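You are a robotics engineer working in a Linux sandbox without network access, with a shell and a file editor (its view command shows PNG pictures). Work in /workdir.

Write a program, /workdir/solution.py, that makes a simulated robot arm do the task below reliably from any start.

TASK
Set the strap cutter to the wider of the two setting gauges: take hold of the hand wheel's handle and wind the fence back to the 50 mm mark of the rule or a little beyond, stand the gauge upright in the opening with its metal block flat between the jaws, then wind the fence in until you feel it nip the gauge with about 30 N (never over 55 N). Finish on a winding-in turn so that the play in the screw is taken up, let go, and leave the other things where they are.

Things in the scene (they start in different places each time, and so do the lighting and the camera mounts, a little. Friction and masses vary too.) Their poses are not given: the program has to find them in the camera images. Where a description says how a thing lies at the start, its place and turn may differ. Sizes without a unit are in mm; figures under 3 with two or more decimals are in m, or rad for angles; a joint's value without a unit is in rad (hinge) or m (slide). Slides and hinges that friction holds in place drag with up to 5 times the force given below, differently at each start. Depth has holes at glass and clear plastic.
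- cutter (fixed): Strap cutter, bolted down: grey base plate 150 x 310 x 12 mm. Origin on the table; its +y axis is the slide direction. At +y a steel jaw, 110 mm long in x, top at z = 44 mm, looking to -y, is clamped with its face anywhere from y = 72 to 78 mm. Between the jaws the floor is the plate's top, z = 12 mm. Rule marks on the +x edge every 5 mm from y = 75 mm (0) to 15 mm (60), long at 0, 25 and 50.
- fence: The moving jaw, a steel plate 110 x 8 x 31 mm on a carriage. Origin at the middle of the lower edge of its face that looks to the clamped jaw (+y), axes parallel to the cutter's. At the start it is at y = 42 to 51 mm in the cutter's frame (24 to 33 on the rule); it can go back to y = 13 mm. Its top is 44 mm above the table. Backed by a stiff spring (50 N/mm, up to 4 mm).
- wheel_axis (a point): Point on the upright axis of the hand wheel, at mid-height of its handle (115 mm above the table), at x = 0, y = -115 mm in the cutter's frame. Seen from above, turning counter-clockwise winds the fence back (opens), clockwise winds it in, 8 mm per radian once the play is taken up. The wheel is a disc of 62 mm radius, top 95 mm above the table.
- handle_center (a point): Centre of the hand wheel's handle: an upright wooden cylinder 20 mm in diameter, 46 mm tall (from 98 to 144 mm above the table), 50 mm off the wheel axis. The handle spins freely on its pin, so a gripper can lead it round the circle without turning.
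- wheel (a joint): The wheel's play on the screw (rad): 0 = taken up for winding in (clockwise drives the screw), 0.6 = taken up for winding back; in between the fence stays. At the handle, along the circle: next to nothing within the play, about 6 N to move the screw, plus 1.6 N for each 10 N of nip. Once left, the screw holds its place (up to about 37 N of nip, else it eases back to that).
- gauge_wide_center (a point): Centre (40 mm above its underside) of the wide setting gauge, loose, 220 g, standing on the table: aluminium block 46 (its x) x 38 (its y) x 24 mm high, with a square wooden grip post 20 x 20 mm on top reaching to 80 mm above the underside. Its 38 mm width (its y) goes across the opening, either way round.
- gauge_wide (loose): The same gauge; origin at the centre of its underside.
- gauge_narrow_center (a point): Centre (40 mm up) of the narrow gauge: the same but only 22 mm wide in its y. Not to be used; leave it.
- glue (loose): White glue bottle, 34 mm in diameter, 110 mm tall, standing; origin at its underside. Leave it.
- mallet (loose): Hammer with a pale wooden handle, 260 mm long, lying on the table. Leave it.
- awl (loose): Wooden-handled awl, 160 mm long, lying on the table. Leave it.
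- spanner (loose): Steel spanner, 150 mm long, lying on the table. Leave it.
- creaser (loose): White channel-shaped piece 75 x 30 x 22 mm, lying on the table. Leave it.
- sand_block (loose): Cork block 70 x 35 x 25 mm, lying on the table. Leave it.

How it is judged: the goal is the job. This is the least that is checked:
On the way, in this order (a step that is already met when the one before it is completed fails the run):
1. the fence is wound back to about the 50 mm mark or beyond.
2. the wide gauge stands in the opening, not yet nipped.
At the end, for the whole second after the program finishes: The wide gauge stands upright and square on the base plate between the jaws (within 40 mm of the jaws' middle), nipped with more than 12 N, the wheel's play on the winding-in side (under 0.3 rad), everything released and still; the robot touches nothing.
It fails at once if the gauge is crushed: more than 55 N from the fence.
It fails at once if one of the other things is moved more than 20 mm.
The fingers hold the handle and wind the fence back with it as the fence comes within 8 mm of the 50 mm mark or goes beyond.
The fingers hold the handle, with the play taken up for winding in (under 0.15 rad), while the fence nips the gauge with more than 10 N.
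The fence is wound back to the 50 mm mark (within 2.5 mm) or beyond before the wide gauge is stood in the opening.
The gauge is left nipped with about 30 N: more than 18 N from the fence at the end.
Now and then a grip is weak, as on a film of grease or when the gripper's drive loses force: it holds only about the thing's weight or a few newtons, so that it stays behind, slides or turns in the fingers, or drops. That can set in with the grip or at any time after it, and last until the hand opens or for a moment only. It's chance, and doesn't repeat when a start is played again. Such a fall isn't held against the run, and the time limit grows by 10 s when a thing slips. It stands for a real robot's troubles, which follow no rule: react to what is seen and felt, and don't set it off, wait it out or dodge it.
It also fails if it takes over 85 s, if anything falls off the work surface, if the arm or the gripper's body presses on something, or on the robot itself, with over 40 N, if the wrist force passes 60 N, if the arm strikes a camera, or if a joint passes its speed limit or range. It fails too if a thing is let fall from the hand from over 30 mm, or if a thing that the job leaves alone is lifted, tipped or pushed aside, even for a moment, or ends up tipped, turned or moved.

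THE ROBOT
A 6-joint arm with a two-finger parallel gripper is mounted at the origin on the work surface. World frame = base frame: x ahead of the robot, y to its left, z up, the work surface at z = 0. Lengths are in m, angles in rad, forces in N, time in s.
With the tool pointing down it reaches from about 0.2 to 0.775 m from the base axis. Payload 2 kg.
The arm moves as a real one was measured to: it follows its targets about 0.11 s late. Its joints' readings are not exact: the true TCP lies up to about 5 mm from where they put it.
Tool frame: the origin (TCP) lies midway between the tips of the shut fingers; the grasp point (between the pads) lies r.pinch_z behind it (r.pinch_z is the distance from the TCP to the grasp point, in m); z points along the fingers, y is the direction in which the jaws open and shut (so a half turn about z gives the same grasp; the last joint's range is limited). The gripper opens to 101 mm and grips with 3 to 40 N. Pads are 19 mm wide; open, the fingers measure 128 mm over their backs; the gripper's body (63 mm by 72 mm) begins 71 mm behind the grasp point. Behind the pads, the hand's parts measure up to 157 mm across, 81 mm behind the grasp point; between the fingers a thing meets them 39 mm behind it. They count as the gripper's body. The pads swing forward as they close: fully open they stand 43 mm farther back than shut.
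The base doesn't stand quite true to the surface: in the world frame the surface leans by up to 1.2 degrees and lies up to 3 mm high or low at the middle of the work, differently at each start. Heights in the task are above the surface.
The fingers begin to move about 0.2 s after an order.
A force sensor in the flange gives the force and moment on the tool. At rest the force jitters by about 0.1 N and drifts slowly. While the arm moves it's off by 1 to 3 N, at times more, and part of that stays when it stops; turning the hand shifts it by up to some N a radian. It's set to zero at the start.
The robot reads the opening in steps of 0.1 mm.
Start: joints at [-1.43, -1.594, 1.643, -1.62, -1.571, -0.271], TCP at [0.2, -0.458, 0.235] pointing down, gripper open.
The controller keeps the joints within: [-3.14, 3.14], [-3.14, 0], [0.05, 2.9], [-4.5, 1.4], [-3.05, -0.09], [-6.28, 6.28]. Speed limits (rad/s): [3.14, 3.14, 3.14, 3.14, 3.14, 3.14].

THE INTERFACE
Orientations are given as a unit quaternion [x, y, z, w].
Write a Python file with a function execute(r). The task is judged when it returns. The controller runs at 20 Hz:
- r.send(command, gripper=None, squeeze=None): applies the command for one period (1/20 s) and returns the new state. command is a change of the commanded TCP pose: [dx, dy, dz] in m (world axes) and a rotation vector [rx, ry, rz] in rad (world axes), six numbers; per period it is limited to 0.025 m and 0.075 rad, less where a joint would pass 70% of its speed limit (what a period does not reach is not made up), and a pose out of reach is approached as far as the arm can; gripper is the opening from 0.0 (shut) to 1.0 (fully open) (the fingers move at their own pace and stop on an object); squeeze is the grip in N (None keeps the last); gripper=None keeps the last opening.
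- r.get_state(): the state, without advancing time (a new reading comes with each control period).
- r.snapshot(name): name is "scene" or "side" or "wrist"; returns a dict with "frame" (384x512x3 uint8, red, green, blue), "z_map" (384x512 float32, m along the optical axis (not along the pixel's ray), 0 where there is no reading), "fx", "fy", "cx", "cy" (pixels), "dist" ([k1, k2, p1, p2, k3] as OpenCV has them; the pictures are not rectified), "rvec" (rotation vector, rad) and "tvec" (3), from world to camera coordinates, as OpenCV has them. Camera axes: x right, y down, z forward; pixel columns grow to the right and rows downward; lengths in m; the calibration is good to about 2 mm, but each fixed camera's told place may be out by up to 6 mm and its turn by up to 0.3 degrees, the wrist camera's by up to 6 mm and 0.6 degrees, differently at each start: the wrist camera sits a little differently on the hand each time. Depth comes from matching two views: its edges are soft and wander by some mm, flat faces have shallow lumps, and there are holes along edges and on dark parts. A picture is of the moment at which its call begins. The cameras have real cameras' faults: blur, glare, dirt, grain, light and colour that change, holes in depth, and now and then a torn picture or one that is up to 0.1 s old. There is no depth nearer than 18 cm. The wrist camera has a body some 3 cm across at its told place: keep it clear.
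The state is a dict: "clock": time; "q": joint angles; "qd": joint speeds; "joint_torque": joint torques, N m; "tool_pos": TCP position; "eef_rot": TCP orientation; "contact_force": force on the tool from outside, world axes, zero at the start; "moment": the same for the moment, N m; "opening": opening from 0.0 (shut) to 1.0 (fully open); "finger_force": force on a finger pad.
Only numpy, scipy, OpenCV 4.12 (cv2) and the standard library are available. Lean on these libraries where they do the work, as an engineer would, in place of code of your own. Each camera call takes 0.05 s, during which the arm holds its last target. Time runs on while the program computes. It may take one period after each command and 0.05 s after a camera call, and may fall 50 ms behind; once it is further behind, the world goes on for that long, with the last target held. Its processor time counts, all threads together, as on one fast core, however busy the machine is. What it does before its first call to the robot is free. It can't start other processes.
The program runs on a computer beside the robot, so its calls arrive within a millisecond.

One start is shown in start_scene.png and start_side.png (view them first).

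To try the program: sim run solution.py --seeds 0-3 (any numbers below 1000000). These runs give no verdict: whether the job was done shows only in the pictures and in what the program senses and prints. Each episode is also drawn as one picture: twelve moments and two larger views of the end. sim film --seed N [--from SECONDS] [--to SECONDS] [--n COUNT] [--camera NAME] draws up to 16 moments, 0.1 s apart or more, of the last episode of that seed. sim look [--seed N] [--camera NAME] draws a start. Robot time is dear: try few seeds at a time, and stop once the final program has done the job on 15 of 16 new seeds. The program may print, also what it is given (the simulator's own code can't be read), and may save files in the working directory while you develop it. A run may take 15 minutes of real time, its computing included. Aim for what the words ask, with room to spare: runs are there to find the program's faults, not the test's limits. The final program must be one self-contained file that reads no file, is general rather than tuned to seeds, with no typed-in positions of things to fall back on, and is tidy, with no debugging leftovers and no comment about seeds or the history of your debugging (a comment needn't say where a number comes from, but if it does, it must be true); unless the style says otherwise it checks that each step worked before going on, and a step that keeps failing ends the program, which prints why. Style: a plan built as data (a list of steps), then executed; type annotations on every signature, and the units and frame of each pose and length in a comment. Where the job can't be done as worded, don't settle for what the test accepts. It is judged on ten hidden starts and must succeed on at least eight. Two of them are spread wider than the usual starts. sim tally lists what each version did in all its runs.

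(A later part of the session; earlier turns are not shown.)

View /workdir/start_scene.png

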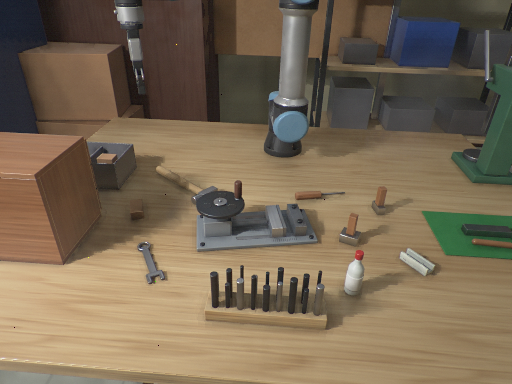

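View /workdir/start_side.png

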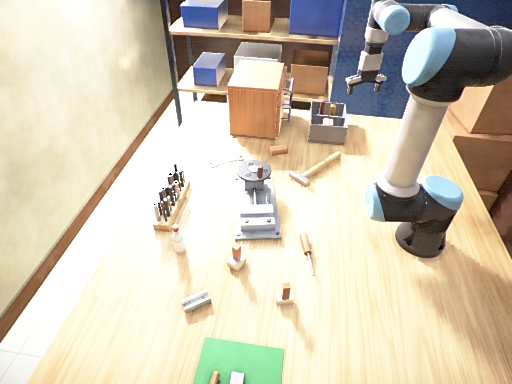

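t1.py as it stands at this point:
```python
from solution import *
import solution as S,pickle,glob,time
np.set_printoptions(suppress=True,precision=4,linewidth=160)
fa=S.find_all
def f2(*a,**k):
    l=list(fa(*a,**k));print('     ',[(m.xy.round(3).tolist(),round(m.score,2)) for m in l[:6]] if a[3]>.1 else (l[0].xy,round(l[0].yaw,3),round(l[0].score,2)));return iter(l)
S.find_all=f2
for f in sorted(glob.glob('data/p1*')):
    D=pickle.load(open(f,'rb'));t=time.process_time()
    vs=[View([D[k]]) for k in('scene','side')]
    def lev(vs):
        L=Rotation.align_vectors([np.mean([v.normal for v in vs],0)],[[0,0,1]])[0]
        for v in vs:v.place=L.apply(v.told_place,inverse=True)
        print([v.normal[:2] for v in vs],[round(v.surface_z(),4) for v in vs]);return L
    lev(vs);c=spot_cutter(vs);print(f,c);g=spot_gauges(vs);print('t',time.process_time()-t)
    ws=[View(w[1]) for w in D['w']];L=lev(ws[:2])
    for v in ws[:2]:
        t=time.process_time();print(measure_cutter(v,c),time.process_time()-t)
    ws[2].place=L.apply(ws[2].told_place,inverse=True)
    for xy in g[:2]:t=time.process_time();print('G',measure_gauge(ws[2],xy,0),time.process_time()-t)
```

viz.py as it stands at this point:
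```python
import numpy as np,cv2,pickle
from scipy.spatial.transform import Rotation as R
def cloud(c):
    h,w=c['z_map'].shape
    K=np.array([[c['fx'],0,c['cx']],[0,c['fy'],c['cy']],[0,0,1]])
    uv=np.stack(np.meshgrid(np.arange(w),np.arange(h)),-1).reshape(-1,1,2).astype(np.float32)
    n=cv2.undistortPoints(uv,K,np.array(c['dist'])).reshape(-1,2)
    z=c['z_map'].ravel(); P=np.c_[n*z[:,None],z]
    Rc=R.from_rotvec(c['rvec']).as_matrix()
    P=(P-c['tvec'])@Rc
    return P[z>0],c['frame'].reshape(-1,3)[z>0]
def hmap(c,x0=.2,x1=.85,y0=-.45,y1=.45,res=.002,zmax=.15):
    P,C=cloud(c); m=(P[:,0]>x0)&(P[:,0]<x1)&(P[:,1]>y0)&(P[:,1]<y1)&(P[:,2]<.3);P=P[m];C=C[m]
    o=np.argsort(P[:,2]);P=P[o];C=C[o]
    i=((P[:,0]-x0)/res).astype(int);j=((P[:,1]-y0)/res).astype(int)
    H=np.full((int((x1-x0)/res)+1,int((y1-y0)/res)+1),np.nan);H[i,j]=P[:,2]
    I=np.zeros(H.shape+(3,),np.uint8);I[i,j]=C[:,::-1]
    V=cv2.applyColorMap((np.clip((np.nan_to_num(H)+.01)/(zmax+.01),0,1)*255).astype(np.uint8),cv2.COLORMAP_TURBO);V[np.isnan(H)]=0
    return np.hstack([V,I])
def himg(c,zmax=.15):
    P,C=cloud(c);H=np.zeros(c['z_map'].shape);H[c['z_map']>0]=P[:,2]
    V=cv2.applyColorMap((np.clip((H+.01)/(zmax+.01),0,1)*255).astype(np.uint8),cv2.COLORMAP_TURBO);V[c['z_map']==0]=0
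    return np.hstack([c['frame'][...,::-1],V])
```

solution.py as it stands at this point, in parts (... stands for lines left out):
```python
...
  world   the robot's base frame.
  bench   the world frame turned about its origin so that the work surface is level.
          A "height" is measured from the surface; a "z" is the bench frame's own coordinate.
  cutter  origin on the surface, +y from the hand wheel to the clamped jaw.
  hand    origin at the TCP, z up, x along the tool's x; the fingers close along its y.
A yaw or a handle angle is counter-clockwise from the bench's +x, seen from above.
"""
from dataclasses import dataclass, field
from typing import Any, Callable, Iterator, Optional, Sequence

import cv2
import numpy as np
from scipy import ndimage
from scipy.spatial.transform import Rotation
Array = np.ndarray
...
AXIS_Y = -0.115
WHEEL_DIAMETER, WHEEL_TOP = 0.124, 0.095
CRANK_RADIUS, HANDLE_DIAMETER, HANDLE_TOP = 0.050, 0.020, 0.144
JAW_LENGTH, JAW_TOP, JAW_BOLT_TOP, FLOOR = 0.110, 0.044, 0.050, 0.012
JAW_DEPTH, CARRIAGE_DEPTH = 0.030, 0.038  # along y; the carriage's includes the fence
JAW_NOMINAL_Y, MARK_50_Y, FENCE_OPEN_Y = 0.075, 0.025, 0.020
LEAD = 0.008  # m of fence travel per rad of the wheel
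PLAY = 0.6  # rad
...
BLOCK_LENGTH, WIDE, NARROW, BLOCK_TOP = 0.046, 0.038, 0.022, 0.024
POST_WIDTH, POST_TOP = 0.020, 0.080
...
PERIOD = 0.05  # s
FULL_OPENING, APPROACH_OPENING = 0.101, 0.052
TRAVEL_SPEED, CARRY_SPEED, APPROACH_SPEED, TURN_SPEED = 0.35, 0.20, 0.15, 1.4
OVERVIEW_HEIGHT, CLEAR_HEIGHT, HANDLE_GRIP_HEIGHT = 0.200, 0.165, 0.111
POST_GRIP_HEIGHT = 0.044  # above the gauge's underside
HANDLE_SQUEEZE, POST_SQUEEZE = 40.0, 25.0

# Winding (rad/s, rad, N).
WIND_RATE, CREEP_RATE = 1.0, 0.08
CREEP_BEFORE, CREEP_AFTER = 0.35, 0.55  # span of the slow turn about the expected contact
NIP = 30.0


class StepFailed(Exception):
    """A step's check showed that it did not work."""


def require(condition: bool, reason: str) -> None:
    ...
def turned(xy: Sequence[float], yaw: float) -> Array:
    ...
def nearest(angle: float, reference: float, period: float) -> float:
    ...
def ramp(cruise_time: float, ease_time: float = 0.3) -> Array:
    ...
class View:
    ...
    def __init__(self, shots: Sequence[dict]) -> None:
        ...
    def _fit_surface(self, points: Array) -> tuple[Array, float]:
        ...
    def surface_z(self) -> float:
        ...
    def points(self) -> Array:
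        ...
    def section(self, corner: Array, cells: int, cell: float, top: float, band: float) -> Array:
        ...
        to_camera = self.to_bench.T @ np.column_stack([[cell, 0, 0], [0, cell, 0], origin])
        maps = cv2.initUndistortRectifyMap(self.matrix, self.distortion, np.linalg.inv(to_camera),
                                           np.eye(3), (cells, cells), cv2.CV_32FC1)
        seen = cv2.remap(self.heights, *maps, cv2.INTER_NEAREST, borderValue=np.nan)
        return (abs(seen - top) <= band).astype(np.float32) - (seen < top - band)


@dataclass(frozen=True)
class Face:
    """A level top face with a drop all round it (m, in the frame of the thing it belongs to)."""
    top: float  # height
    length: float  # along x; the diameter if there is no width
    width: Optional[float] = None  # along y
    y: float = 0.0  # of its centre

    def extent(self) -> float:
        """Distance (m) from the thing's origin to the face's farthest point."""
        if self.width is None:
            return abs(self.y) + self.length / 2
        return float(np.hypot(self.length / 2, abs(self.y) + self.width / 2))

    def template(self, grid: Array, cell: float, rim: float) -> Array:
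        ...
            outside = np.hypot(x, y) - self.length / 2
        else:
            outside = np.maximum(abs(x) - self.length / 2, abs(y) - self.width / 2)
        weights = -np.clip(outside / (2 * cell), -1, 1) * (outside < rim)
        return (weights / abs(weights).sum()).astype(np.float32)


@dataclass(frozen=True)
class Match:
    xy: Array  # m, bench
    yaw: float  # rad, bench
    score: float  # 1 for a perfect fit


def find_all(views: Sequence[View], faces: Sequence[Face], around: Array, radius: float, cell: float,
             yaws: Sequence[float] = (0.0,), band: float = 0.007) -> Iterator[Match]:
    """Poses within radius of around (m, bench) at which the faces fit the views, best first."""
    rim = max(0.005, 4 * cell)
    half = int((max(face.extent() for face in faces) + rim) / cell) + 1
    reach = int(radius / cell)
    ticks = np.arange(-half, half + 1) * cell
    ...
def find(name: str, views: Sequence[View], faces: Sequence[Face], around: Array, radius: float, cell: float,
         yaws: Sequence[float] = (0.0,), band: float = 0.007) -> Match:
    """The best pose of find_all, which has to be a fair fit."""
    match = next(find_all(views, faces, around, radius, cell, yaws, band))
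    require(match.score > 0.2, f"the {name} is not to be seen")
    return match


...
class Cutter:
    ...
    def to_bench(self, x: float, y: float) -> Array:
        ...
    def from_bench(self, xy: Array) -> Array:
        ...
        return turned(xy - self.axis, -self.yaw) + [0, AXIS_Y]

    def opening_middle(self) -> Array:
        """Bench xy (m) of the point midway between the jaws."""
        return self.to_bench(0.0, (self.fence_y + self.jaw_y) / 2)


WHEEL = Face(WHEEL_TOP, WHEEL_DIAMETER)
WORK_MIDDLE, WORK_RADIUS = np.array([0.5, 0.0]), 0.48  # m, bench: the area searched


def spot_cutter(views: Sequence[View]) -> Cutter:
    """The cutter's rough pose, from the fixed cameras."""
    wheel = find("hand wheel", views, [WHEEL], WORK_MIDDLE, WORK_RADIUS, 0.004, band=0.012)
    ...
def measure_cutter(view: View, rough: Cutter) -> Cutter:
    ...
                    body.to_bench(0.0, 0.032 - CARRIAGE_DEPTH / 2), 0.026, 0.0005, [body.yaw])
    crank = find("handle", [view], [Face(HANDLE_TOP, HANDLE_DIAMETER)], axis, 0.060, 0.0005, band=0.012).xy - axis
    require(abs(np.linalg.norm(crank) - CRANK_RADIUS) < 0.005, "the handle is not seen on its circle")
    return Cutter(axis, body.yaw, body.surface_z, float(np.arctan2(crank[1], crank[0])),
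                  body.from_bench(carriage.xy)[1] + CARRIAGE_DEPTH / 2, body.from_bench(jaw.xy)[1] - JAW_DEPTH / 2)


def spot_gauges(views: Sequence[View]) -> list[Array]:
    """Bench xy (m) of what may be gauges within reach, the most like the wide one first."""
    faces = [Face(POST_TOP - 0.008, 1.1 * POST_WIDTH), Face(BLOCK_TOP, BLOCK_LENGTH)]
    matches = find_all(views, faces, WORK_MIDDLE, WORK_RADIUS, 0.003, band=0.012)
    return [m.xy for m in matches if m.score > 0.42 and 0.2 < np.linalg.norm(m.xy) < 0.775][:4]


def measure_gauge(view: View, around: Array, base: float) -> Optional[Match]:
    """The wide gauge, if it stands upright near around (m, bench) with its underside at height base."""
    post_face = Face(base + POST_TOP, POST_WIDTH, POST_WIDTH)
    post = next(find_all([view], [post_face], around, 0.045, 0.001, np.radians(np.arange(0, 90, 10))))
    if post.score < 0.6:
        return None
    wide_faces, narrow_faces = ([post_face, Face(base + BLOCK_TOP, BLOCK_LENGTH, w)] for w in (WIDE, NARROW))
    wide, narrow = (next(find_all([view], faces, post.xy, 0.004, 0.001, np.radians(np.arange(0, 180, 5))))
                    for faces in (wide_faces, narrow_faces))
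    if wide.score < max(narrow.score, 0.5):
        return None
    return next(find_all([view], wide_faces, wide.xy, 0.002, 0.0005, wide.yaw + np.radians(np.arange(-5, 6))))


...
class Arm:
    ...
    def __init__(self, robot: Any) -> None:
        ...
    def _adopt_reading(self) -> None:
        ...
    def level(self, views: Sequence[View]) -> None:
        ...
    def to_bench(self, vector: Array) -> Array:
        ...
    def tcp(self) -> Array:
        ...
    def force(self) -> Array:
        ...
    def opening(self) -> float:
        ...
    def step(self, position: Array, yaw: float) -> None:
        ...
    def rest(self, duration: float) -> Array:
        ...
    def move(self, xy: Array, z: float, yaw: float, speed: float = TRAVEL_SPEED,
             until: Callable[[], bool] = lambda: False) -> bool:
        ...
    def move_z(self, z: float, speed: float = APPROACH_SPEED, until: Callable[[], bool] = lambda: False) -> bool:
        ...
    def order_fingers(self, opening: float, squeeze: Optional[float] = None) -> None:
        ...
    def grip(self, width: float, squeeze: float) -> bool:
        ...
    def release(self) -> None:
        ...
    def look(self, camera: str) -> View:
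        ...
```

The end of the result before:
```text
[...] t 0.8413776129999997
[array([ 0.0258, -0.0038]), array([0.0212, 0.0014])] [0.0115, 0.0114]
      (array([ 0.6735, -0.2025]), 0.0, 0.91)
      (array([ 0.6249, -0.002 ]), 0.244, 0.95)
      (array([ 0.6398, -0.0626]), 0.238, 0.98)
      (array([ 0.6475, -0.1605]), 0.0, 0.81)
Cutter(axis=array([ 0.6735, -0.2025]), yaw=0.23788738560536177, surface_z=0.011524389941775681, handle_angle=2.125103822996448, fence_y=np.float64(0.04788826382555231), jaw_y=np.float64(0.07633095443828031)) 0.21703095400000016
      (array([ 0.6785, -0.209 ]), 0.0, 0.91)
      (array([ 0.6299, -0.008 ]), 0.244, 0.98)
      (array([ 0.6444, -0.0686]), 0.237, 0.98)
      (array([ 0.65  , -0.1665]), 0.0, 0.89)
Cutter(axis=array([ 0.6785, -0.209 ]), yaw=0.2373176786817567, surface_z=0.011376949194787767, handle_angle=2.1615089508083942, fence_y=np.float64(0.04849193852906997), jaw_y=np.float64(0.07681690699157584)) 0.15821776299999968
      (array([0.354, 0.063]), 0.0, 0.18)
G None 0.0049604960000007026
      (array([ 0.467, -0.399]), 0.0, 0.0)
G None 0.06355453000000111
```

```bash
cd /workdir; python3 - <<'E'
s=open('solution.py').read()
a=s.index('def spot_gauges');b=s.index('    post_face = Face')
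s=s[:a]+'''def spot_gauges(points: Array) -> list[Array]:
    """Bench xy (m) of the gauge-like posts among the fixed cameras' points, the biggest foot first."""
    cell = 0.004  # m
    reach = np.linalg.norm(points[:, :2], axis=1)
    points = points[(reach > 0.2) & (reach < 0.8) & (points[:, 0] > 0) & (points[:, 2] > 0.016)]
    tall = points[(points[:, 2] > 0.058) & (points[:, 2] < 0.16)]
    index = tuple(((tall[:, :2] - tall[:, :2].min(axis=0)) / cell).astype(int).T)
    occupied = np.zeros((index[0].max() + 1, index[1].max() + 1), bool)
    occupied[index] = True
    labels = ndimage.label(ndimage.binary_dilation(occupied))[0][index]
    posts = []
    for label in np.flatnonzero(np.bincount(labels) >= 15):
        blob = tall[labels == label]
        xy = np.median(blob[:, :2], axis=0)
        slim = np.percentile(np.linalg.norm(blob[:, :2] - xy, axis=1), 80) < 0.022
        if slim and POST_TOP - 0.014 < np.percentile(blob[:, 2], 95) < POST_TOP + 0.018:
            foot = (np.linalg.norm(points[:, :2] - xy, axis=1) < 0.035) & (points[:, 2] < 0.032)
            posts.append((int(foot.sum()), xy))
    return [xy for _, xy in sorted(posts, key=lambda post: -post[0])]


def measure_gauge(view: View, around: Array) -> Optional[Gauge]:
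    """The wide gauge, if a wrist view shows it upright near around (m, bench xy)."""
    points = view.points()
    heights = points[(np.linalg.norm(points[:, :2] - around, axis=1) < 0.035) & (points[:, 2] < 0.135), 2]
    if len(heights) < 100:
        return None
    base = float(np.sort(heights)[-100]) - POST_TOP
    if base < -0.005:
        return None
'''+s[b:]
s=s.replace('''    return next(find_all([view], wide_faces, wide.xy, 0.002, 0.0005, wide.yaw + np.radians(np.arange(-5, 6))))
''','''    fine = next(find_all([view], wide_faces, wide.xy, 0.002, 0.0005, wide.yaw + np.radians(np.arange(-5, 6))))
    return Gauge(fine.xy, fine.yaw, base, view.surface_z())
''')
s=s.replace('''WHEEL = Face(''','''@dataclass(frozen=True)
class Gauge:
    xy: Array  # m, bench
    yaw: float  # rad, bench, of its long side
    base: float  # m, height of its underside
    surface_z: float  # m, bench


WHEEL = Face(''').replace('match.score > 0.2,','match.score > 0.25,')
s+='''

# ---------------------------------------------------------------- the steps

@dataclass
class Job:
    """What the steps have found out so far."""
    arm: Arm
    cutter: Optional[Cutter] = None
    gauge: Optional[Gauge] = None
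    posts: list[Array] = field(default_factory=list)  # m, bench xy of possible gauges
    scenery: Optional[Array] = None  # m; the fixed cameras' points: bench x, y and height
    wound_back_angle: float = np.nan  # rad, bench: where the last winding back left the handle


def survey(job: Job) -> None:
    """Find the cutter and the gauges roughly with the fixed cameras."""
    views = [job.arm.look(camera) for camera in ("scene", "side")]
    job.arm.level(views)
    job.cutter = spot_cutter(views)


def overview(job: Job, turn: float = 0.0) -> View:
    """Rise and view the whole cutter with the hand turned by turn (rad) from the cutter's yaw."""
    arm, cutter = job.arm, job.cutter
    if arm.position[2] < cutter.surface_z + CLEAR_HEIGHT - 0.01:
        arm.release()
        arm.move_z(cutter.surface_z + CLEAR_HEIGHT)
    arm.order_fingers(FULL_OPENING)
    yaw = cutter.yaw + turn
    arm.move(cutter.to_bench(0.0, -0.040) - turned([0.037, 0.017], yaw), cutter.surface_z + OVERVIEW_HEIGHT, yaw)
    return arm.look("wrist")


def calibrate(job: Job) -> None:
    """View the cutter with the hand turned opposite ways: the wrist camera's errors change sign."""
    arm = job.arm
    arm.camera_error = np.zeros(2)
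    views = [overview(job, -np.pi), overview(job)]
    arm.level(views)
    reverse, forward = (measure_cutter(view, job.cutter) for view in views)
    error = (reverse.axis - forward.axis) / 2
    require(np.linalg.norm(error) < 0.014 and abs(reverse.fence_y - forward.fence_y) < 0.003,
            "the two views of the cutter disagree")
    arm.camera_error = turned(error, -arm.yaw)
    job.cutter = replace(forward, axis=forward.axis + error)


def view_cutter(job: Job) -> None:
    job.cutter = measure_cutter(overview(job), job.cutter)


class Crank:
    """Takes the handle and leads it round, yielding to sideways force and watching the grip."""

    def __init__(self, job: Job, yaw: float) -> None:
        """Grip the handle with the hand at yaw (rad, bench)."""
        arm, cutter = job.arm, job.cutter
        self.arm = arm
        self.angle = cutter.handle_angle  # rad, bench: the hand's target on the circle
        self.centre = np.array([*cutter.axis, cutter.surface_z + HANDLE_GRIP_HEIGHT])  # m, bench
        arm.order_fingers(APPROACH_OPENING)
        arm.move(self._target()[:2], cutter.surface_z + CLEAR_HEIGHT, yaw)
        descend(arm, self.centre[2])
        self.offset = arm.rest(0.3)  # N, bench: the force read with nothing held
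        require(arm.grip(HANDLE_DIAMETER, HANDLE_SQUEEZE), "the fingers missed the handle")
        self.held_opening = arm.opening()  # m

    def _target(self) -> Array:
        return self.centre + [*turned([CRANK_RADIUS, 0], self.angle), 0]

    def reached(self) -> float:
        """The angle the hand has got to (rad, bench), which trails its target."""
        x, y, _ = self.arm.tcp() - self.centre
        return nearest(float(np.arctan2(y, x)), self.angle, 2 * np.pi)

    def step(self, angle: float) -> float:
        """Aim for a nearby angle (rad, bench); returns the counter-clockwise force on the hand (N)."""
        arm = self.arm
        self.angle = angle
        arm.step(self._target(), arm.yaw)
        force = arm.force() - self.offset
        outward, along = turned(force[:2], -self.reached())
        self.centre += np.clip(GIVE * np.array([*turned([outward, 0], angle), force[2]]), -0.0004, 0.0004)
        require(abs(arm.opening() - self.held_opening) < 0.002, "the handle is slipping from the fingers")
        require(np.linalg.norm(force) < 45, "the wheel is blocked")
        return float(along)

    def turn(self, by: float) -> None:
        """Turn counter-clockwise by an angle (rad)."""
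        for angle in self.angle + by * ramp(abs(by) / WIND_RATE):
            self.step(angle)

    def pause(self, duration: float) -> float:
        """Hold the angle for duration (s); returns the counter-clockwise force at the end (N)."""
        return float(np.mean([self.step(self.angle) for _ in range(round(duration / PERIOD))][-3:]))


def descend(arm: Arm, z: float) -> None:
    """Lower the empty hand to z (m, bench), backing off if the fingers meet something."""
    offset = arm.force()[2]
    if arm.move_z(z, until=lambda: arm.force()[2] - offset > 12):
        arm.move_z(arm.tcp()[2] + 0.01, TRAVEL_SPEED)
        raise StepFailed("the fingers met something on the way down")


def wind_back(job: Job) -> None:
    """Wind the fence back a little beyond the 50 mm mark, however much of the play is still to cross."""
    crank = Crank(job, job.cutter.yaw)
    crank.turn(max((job.cutter.fence_y - FENCE_OPEN_Y) / LEAD + PLAY / 2, PLAY))
    crank.pause(0.2)
    job.wound_back_angle = crank.reached()


def check_opening(job: Job) -> None:
    view_cutter(job)
    require(job.cutter.fence_y < MARK_50_Y - 0.0005, "the fence is short of the 50 mm mark")


def find_gauge(job: Job) -> None:
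    """View the posts that the fixed cameras show from close above, until one is the wide gauge's."""
    arm = job.arm
    job.scenery = np.vstack([arm.look(camera).points() for camera in ("scene", "side")])
    for post in spot_gauges(job.scenery):
        arm.move(post - turned([0.065, 0.017], arm.yaw), job.cutter.surface_z + CLEAR_HEIGHT, arm.yaw)
        job.gauge = measure_gauge(arm.look("wrist"), post)
        if job.gauge is not None:
            return
    raise StepFailed("the wide gauge is not seen standing anywhere")


def tall_things(job: Job) -> Array:
    """Points (m; bench x, y and height) of what stands higher than the jaws, apart from the wide gauge."""
    points = job.scenery[(job.scenery[:, 2] > JAW_BOLT_TOP + 0.008) & (job.scenery[:, 2] < 0.16)]
    return points[np.linalg.norm(points[:, :2] - job.gauge.xy, axis=1) > 0.030]


def distance_to_line(points: Array, start: Array, end: Array) -> Array:
    """Distances (m) in plan from the points to the stretch from start to end (m, bench xy)."""
    line, offsets = end - start, points[:, :2] - start
    shares = np.clip(offsets @ line / max(line @ line, 1e-9), 0, 1)
    return np.linalg.norm(offsets - shares[:, None] * line, axis=1)


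def take_gauge(job: Job) -> None:
    """Grip the post across whichever faces leave the fingers room, for choice across the gauge's width."""
    arm, gauge = job.arm, job.gauge
    things = tall_things(job)

    def crowding(yaw: float) -> int:
        """How many points of other things lie in the fingers' way at this yaw (rad, bench), in tens."""
        span = turned([0, 0.045], yaw)
        return int(np.sum(distance_to_line(things, gauge.xy - span, gauge.xy + span) < 0.030)) // 10

    yaw = min((nearest(gauge.yaw + turn, job.cutter.yaw, np.pi) for turn in (0, np.pi / 2)), key=crowding)
    arm.order_fingers(APPROACH_OPENING)
    arm.move(gauge.xy, arm.position[2], yaw)
    descend(arm, gauge.surface_z + gauge.base + POST_GRIP_HEIGHT)
    require(arm.grip(POST_WIDTH, POST_SQUEEZE), "the fingers missed the gauge's post")


def carry_gauge(job: Job) -> None:
    """Lift the gauge just clear of what lies on the way and bring it square above the opening."""
    arm, cutter, gauge = job.arm, job.cutter, job.gauge
    things = tall_things(job)
    in_the_way = things[distance_to_line(things, gauge.xy, cutter.opening_middle()) < 0.048, 2]
    height = 0.014 + (in_the_way.max() if len(in_the_way) >= 5 else max(JAW_BOLT_TOP, gauge.base))
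    yaw = nearest(arm.yaw + cutter.yaw - gauge.yaw, arm.yaw, np.pi)

    def lost() -> bool:
        return arm.opening() < POST_WIDTH - 0.004

    require(not (arm.move_z(gauge.surface_z + height + POST_GRIP_HEIGHT, until=lost)
                 or arm.move(cutter.opening_middle(), arm.position[2], yaw, CARRY_SPEED, lost)),
            "the gauge slipped from the fingers")


def stand_gauge(job: Job) -> None:
    """Lower the gauge until it is felt to stand."""
    arm = job.arm
    floor_z = job.cutter.surface_z + FLOOR + POST_GRIP_HEIGHT
    arm.look("wrist")
    offset = arm.force()[2]

    def touching() -> bool:
        return arm.force()[2] - offset > 6

    if not arm.move_z(floor_z + 0.004, 0.035, touching):
        arm.move_z(floor_z - 0.005, 0.008, touching)
    arm.step(arm.tcp(), arm.yaw)


def check_gauge(job: Job) -> None:
    view = overview(job)
    cutter = job.cutter = measure_cutter(view, job.cutter)
    gauge = job.gauge = measure_gauge(view, cutter.opening_middle())
    require(gauge is not None and abs(gauge.base - FLOOR) < 0.005, "the gauge is not standing in the opening")
    require(abs(cutter.from_bench(gauge.xy)[0]) < 0.030, "the gauge is off the jaws' middle")
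    require(abs(nearest(gauge.yaw - cutter.yaw, 0, np.pi)) < 0.2, "the gauge is askew")


def wind_in(job: Job) -> None:
    """Wind in briskly to just short of the gauge, then slowly until the handle's load shows the nip."""
    cutter = job.cutter
    slack = (cutter.jaw_y - cutter.fence_y - WIDE) / LEAD
    contact = nearest(job.wound_back_angle, cutter.handle_angle, 2 * np.pi) - PLAY - slack
    crank = Crank(job, nearest(contact, cutter.yaw, np.pi))
    crank.turn(contact + CREEP_BEFORE - crank.angle)
    loads = []
    while crank.angle > contact - CREEP_AFTER:
        loads.append(crank.step(crank.angle - CREEP_RATE * PERIOD))
        if len(loads) > 35 and np.mean(loads[-2:]) - np.median(loads[-50:-20]) > 4.0:
            break
    print('contact',contact,'end',crank.angle,crank.pause(1.0)-np.median(loads[-50:-20]))


def check_result(job: Job) -> None:
    check_gauge(job)


@dataclass(frozen=True)
class Step:
    action: Callable[[Job], None]
    back_to: Optional[Callable[[Job], None]] = None  # where to resume if it fails; itself if None


PLAN = [Step(survey), Step(calibrate), Step(wind_back), Step(check_opening), Step(find_gauge), Step(take_gauge),
        Step(carry_gauge), Step(stand_gauge), Step(check_gauge), Step(wind_in), Step(check_result)]


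def execute(r: Any) -> None:
    job = Job(Arm(r))
    for step in PLAN:
        step.action(job)
'''
s=s.replace('dataclass, field','dataclass, field, replace').replace('NIP = 30.0','NIP = 30.0\nGIVE = 1e-5  # m per N and period by which the hand yields across the handle\'s path')
open('solution.py','w').write(s)
E
cat > dbg_tail.py <<'E'

import pickle as _pk
np.set_printoptions(suppress=True,precision=4,linewidth=200,legacy='1.25')
_L={'log':[],'shots':[],'crank':[]};_cur=['']
class _R:
    def __init__(s,r): s.r=r
    def get_state(s): return s.r.get_state()
    def send(s,c,**k):
        st=s.r.send(c,**k);_L['log'].append((_cur[0],st));return st
    def snapshot(s,n):
        c=s.r.snapshot(n);_L['shots'].append((_cur[0],n,s.r.get_state(),c));return c
_cs=Crank.step
def _step(s,a,*k,**kw):
    f=_cs(s,a,*k,**kw);F=s.arm.force()-s.offset
    _L['crank'].append((s.arm.state['clock'],a,s.reached(),f,turned(F[:2],-s.reached())[0],F[2],s.arm.opening(),*s.centre,s.arm.state['finger_force']));return f
Crank.step=_step
def _wrap(f):
    def g(job):
        _cur[0]=f.__name__;c,ga=job.cutter,job.gauge
        try: return f(job)
        finally:
            o=''
            if job.cutter is not c:k=job.cutter;o+=' axis %s yaw %.3f z %.4f handle %.3f fence %.1f jaw %.1f'%(k.axis,k.yaw,k.surface_z,k.handle_angle,k.fence_y*1e3,k.jaw_y*1e3)
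            if job.gauge is not ga and job.gauge:k=job.gauge;o+=' G %s (c %s) yaw %.3f base %.1f z %.4f'%(k.xy,job.cutter.from_bench(k.xy),k.yaw,k.base*1e3,k.surface_z)
            if f.__name__=='calibrate':o+=' cam %s'%job.arm.camera_error
            print('%.1f %s%s'%(job.arm.robot.get_state()['clock'],f.__name__,o))
    g.__name__=f.__name__;return g
PLAN=[replace(p,action=_wrap(p.action)) for p in PLAN]
_ex=execute
def execute(r):
    try:_ex(_R(r))
    finally:
        n='data/r_%06d.pkl'%(int(abs(_L['shots'][0][3]['tvec'][0])*1e7)%1000000);print(n);_pk.dump(_L,open(n,'wb'))
E
cat > go.sh <<'E'
cat solution.py dbg_tail.py $2 > dbg.py; sim run dbg.py --seeds $1 | tee last.txt
python3 - <<'P'
import re,os
for m in re.finditer(r'seed (\d+): .*?(data/r_\d+.pkl)',open('last.txt').read(),re.S): os.rename(m[2],f'data/s{m[1]}.pkl')
P
E
cat > t1.py <<'E'
from solution import *
import pickle,glob,time
for f in sorted(glob.glob('data/p1*')):
    D=pickle.load(open(f,'rb'));vs=[View([D[k]]) for k in('scene','side')]
    print(np.round(spot_gauges(np.vstack([v.points() for v in vs])),3).tolist())
E
python3 t1.py; bash go.sh 1-2
```

```text
[[0.34, 0.334], [0.54, 0.282], [0.244, -0.746]]
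[[0.357, 0.292], [0.566, 0.261]]
[[0.363, 0.354], [0.518, 0.227]]
[[0.294, 0.365], [0.581, 0.287], [0.226, -0.719]]
[[0.592, 0.212], [0.465, 0.278]]
seed 1: ran (44.6 s, 1.0 s of it while the program computed)
  peaks (forces smoothed over 0.04 s; joint_speed as a share of its limit): {'wrist_N': 11.15, 'joint_speed': 0.55}
  printed:
    0.6 survey axis [ 0.676 -0.212] yaw 0.209 z 0.0036 handle nan fence nan jaw nan
    6.2 calibrate axis [ 0.6755 -0.2052] yaw 0.238 z 0.0114 handle 2.134 fence 48.0 jaw 76.3 cam [ 0.0027 -0.0039]
    12.8 wind_back
    15.1 check_opening axis [ 0.676  -0.2052] yaw 0.241 z 0.0114 handle -0.364 fence 21.1 jaw 76.7
    17.4 find_gauge G [0.5745 0.2152] (c [0.0018 0.3176]) yaw 1.239 base 0.4 z 0.0097
    20.3 take_gauge
    22.7 carry_gauge
    25.7 stand_gauge
    28.5 check_gauge axis [ 0.6755 -0.2052] yaw 0.239 z 0.0115 handle -0.369 fence 20.7 jaw 76.9 G [ 0.6353 -0.0471] (c [-0.0017  0.0482]) yaw 0.262 base 12.1 z 0.0115
    contact -3.249305431424398 end -3.3913054314243984 4.626371939925551
    40.9 wind_in
    43.2 check_result axis [ 0.6755 -0.2052] yaw 0.239 z 0.0114 handle 2.956 fence 39.2 jaw 77.1 G [ 0.6326 -0.0385] (c [-0.0023  0.0571]) yaw 0.262 base 12.2 z 0.0114
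    data/r_472684.pkl
seed 2: ran (45.8 s, 1.0 s of it while the program computed)
  peaks (forces smoothed over 0.04 s; joint_speed as a share of its limit): {'wrist_N': 10.83, 'joint_speed': 0.63}
  printed:
    0.5 survey axis [ 0.596 -0.124] yaw -0.209 z -0.0079 handle nan fence nan jaw nan
    6.2 calibrate axis [ 0.5897 -0.127 ] yaw -0.194 z -0.0018 handle 2.206 fence 45.8 jaw 73.3 cam [0.0053 0.0001]
    12.4 wind_back
    14.8 check_opening axis [ 0.5897 -0.127 ] yaw -0.195 z -0.0018 handle -0.563 fence 19.7 jaw 74.0
    17.5 find_gauge G [0.3567 0.3645] (c [-0.3237  0.3222]) yaw 0.105 base 0.6 z -0.0044
    19.9 take_gauge
    23.3 carry_gauge
    27.1 stand_gauge
    29.9 check_gauge axis [ 0.5897 -0.127 ] yaw -0.193 z -0.0018 handle -0.571 fence 19.8 jaw 73.9 G [0.6208 0.0314] (c [0.0001 0.0464]) yaw 2.967 base 12.5 z -0.0018
    contact -3.178493988776407 end -3.3284939887764073 4.567231964872384
    42.1 wind_in
    44.4 check_result axis [ 0.5897 -0.1265] yaw -0.195 z -0.0018 handle 3.020 fence 36.0 jaw 73.5 G [0.6221 0.0396] (c [-0.0004  0.0542]) yaw 2.967 base 12.5 z -0.0018
    data/r_974698.pkl
seed 1 drawn, picture: /workdir/pics/film_8_1.png
seed 2 drawn, picture: /workdir/pics/film_8_2.png
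2 run
```

```bash
cd /workdir; cat > pl.py <<'E'
import numpy as np,cv2,pickle,sys
def plot(x,ys,title,W=900,H=330):
    I=np.full((H,W,3),255,np.uint8);x=np.array(x);lo=min(map(np.min,ys))-.3;hi=max(map(np.max,ys))+.3
    fx=lambda v:(40+(v-x.min())/np.ptp(x)*(W-50));fy=lambda v:(H-20-(v-lo)/(hi-lo)*(H-40))
    def tk(a,b):
        s=10**np.floor(np.log10((b-a)/5));s*=[1,2,5][int((b-a)/s>14)+int((b-a)/s>28)];return np.arange(np.ceil(a/s),b/s)*s
    for t in tk(lo,hi):cv2.line(I,(40,int(fy(t))),(W,int(fy(t))),(220,)*3);cv2.putText(I,'%g'%round(t,4),(0,int(fy(t))+4),0,.4,0)
    for t in tk(x.min(),x.max()):cv2.line(I,(int(fx(t)),20),(int(fx(t)),H-20),(220,)*3);cv2.putText(I,'%g'%round(t,4),(int(fx(t))-10,H-5),0,.4,0)
    for y,c in zip(ys,[(0,0,220),(0,160,0),(220,0,0),(0,0,0),(200,0,200)]):cv2.polylines(I,[np.c_[fx(x),fy(np.array(y))].astype(np.int32)],0,c,1,16)
    cv2.putText(I,title,(50,14),0,.5,0);return I
if __name__=='__main__':
  cols=[]
  for s in sys.argv[1:]:
    L=pickle.load(open(f'data/s{s}.pkl','rb'));C=np.array(L['crank']);S=np.split(C,np.flatnonzero(np.diff(C[:,0])>1.5)+1)
    p=[plot(c[:,0],[c[:,3],c[:,4],c[:,5],c[:,6]*1e3-20],f'{s} tang rad z open') for c in (S[0],S[-1])]
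    c=S[-1];c=c[c[:,2]<c[:,2].min()+.25];p.append(plot((c[:,2].min()-c[:,2])*50,[-c[:,3],c[:,4]],'load vs mm'))
    g=[t for n,t in L['log'] if n in('take_gauge','carry_gauge','stand_gauge')];F=np.array([t['contact_force'] for t in g])
    p.append(plot([t['clock'] for t in g],[*(F-F[0]).T,[t['finger_force']/5 for t in g],[t['tool_pos'][2]*50 for t in g]],'gauge F, finger/5, z*50'))
    cols.append(np.vstack(p))
  cv2.imwrite('m.png',np.hstack(cols))
E
python3 pl.py 1 2
```

View /workdir/m.png

View /workdir/pics/film_8_1.png

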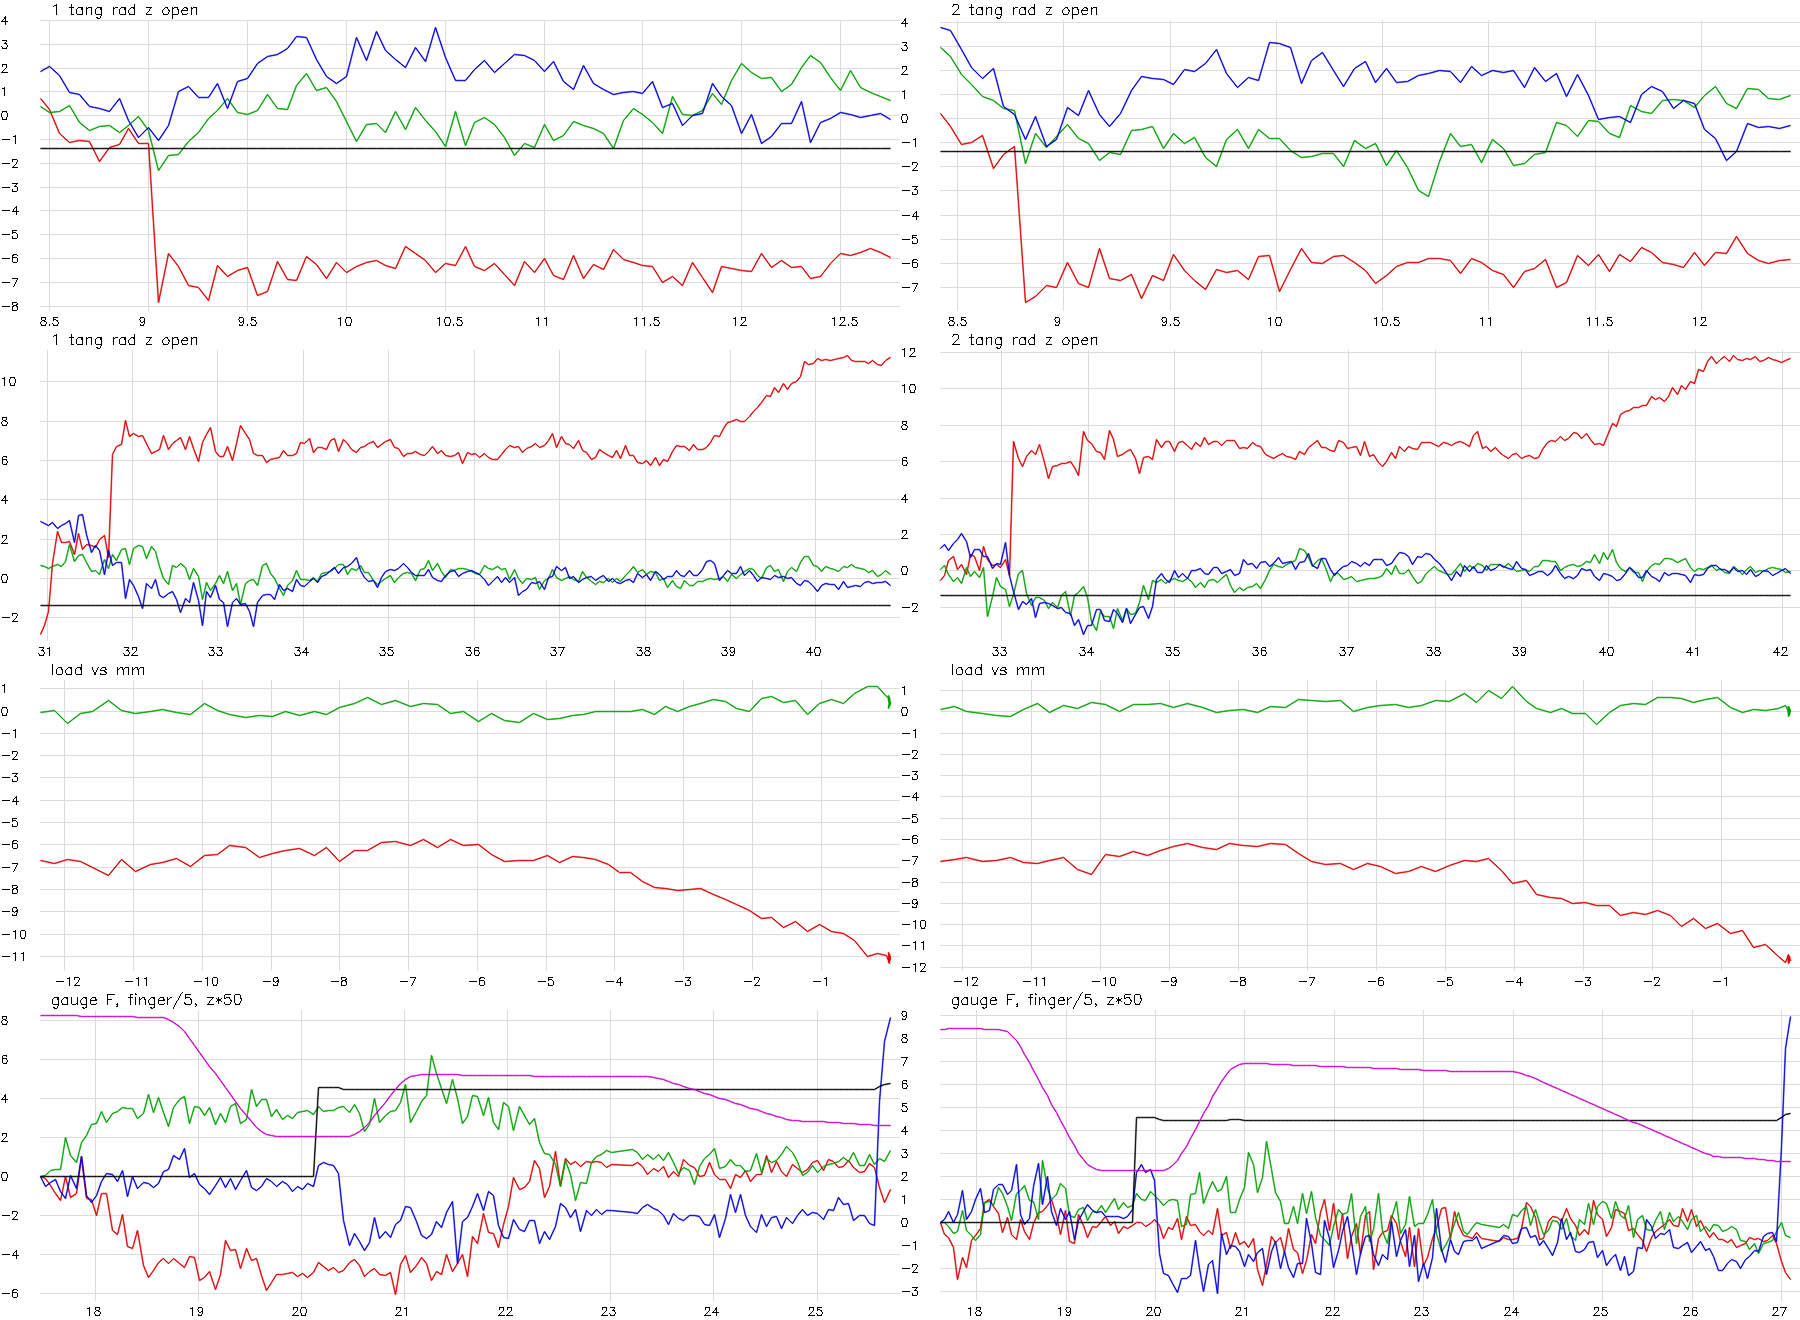

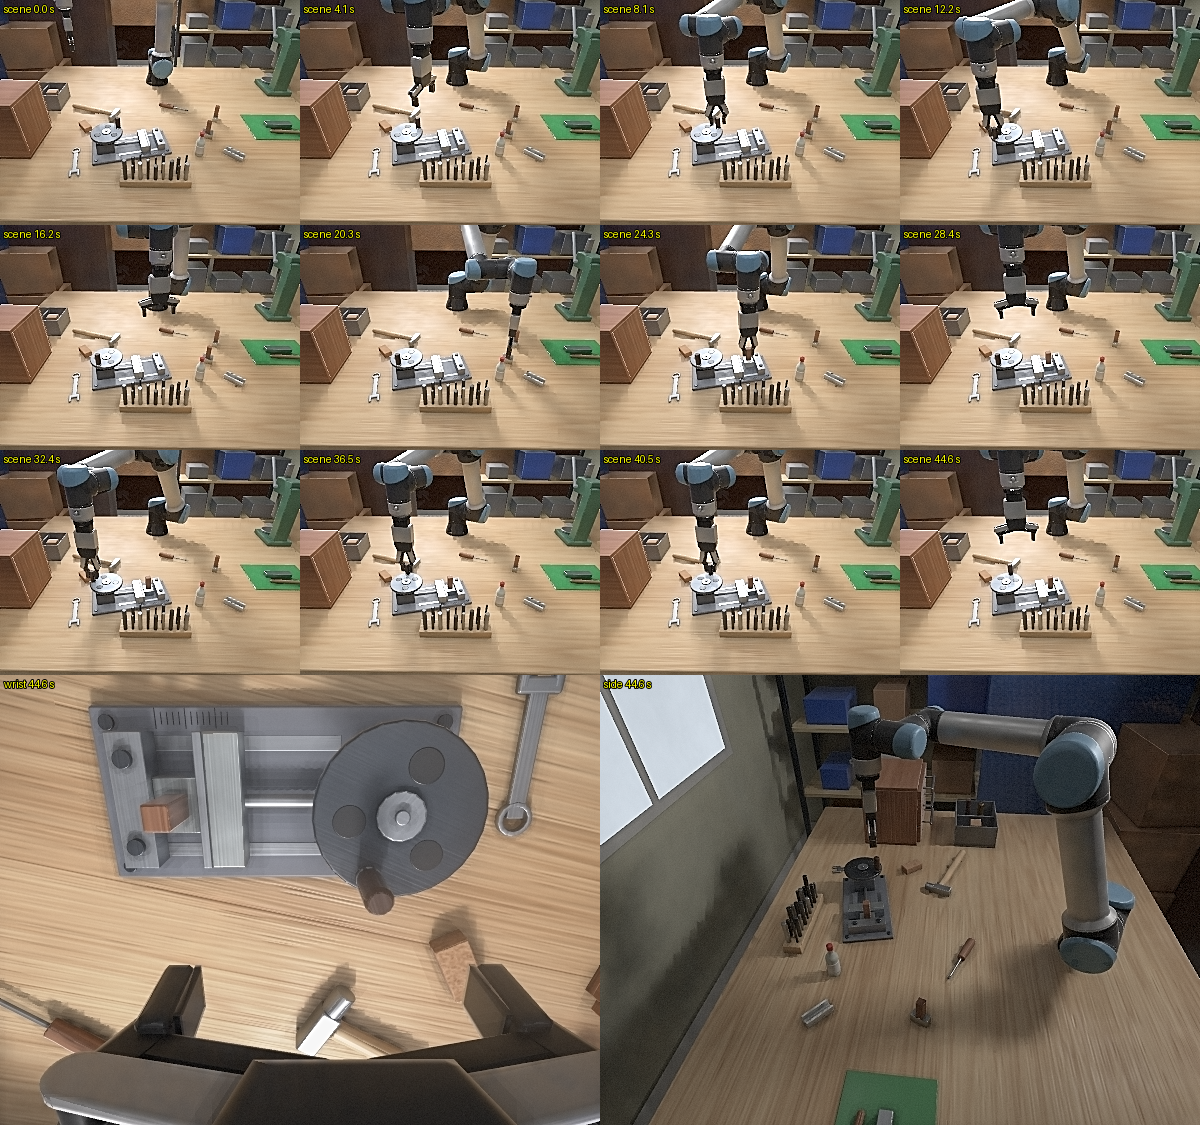

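```bash
cd /workdir; python3 -c "
from viz import *
o=[]
for s in (1,2):
  L=pickle.load(open(f'data/s{s}.pkl','rb'))
  o.append(np.hstack([himg([c for n,k,t,c in L['shots'] if n==w and k=='wrist'][0]) for w in ('find_gauge','stand_gauge')]))
  print([(round(t['opening']*101,1),round(t['finger_force'],1)) for n,t in L['log'] if n=='take_gauge'][-14:])
cv2.imwrite('m.png',np.vstack(o))"
```

View /workdir/m.png

```text
[(51.9, 0.0), (51.9, 0.0), (51.9, 0.0), (51.9, 0.0), (51.9, 0.0), (46.9, 0.0), (40.6, 0.0), (34.3, 0.0), (27.9, 0.0), (21.5, 0.0), (19.5, 22.9), (19.5, 22.8), (19.5, 22.8), (19.5, 22.8)]
[(51.9, 0.0), (51.9, 0.0), (51.9, 0.0), (51.9, 0.0), (51.9, 0.0), (46.9, 0.0), (40.6, 0.0), (34.3, 0.0), (27.9, 0.0), (21.5, 0.1), (19.5, 22.8), (19.5, 22.8), (19.5, 22.8), (19.5, 22.8)]
```

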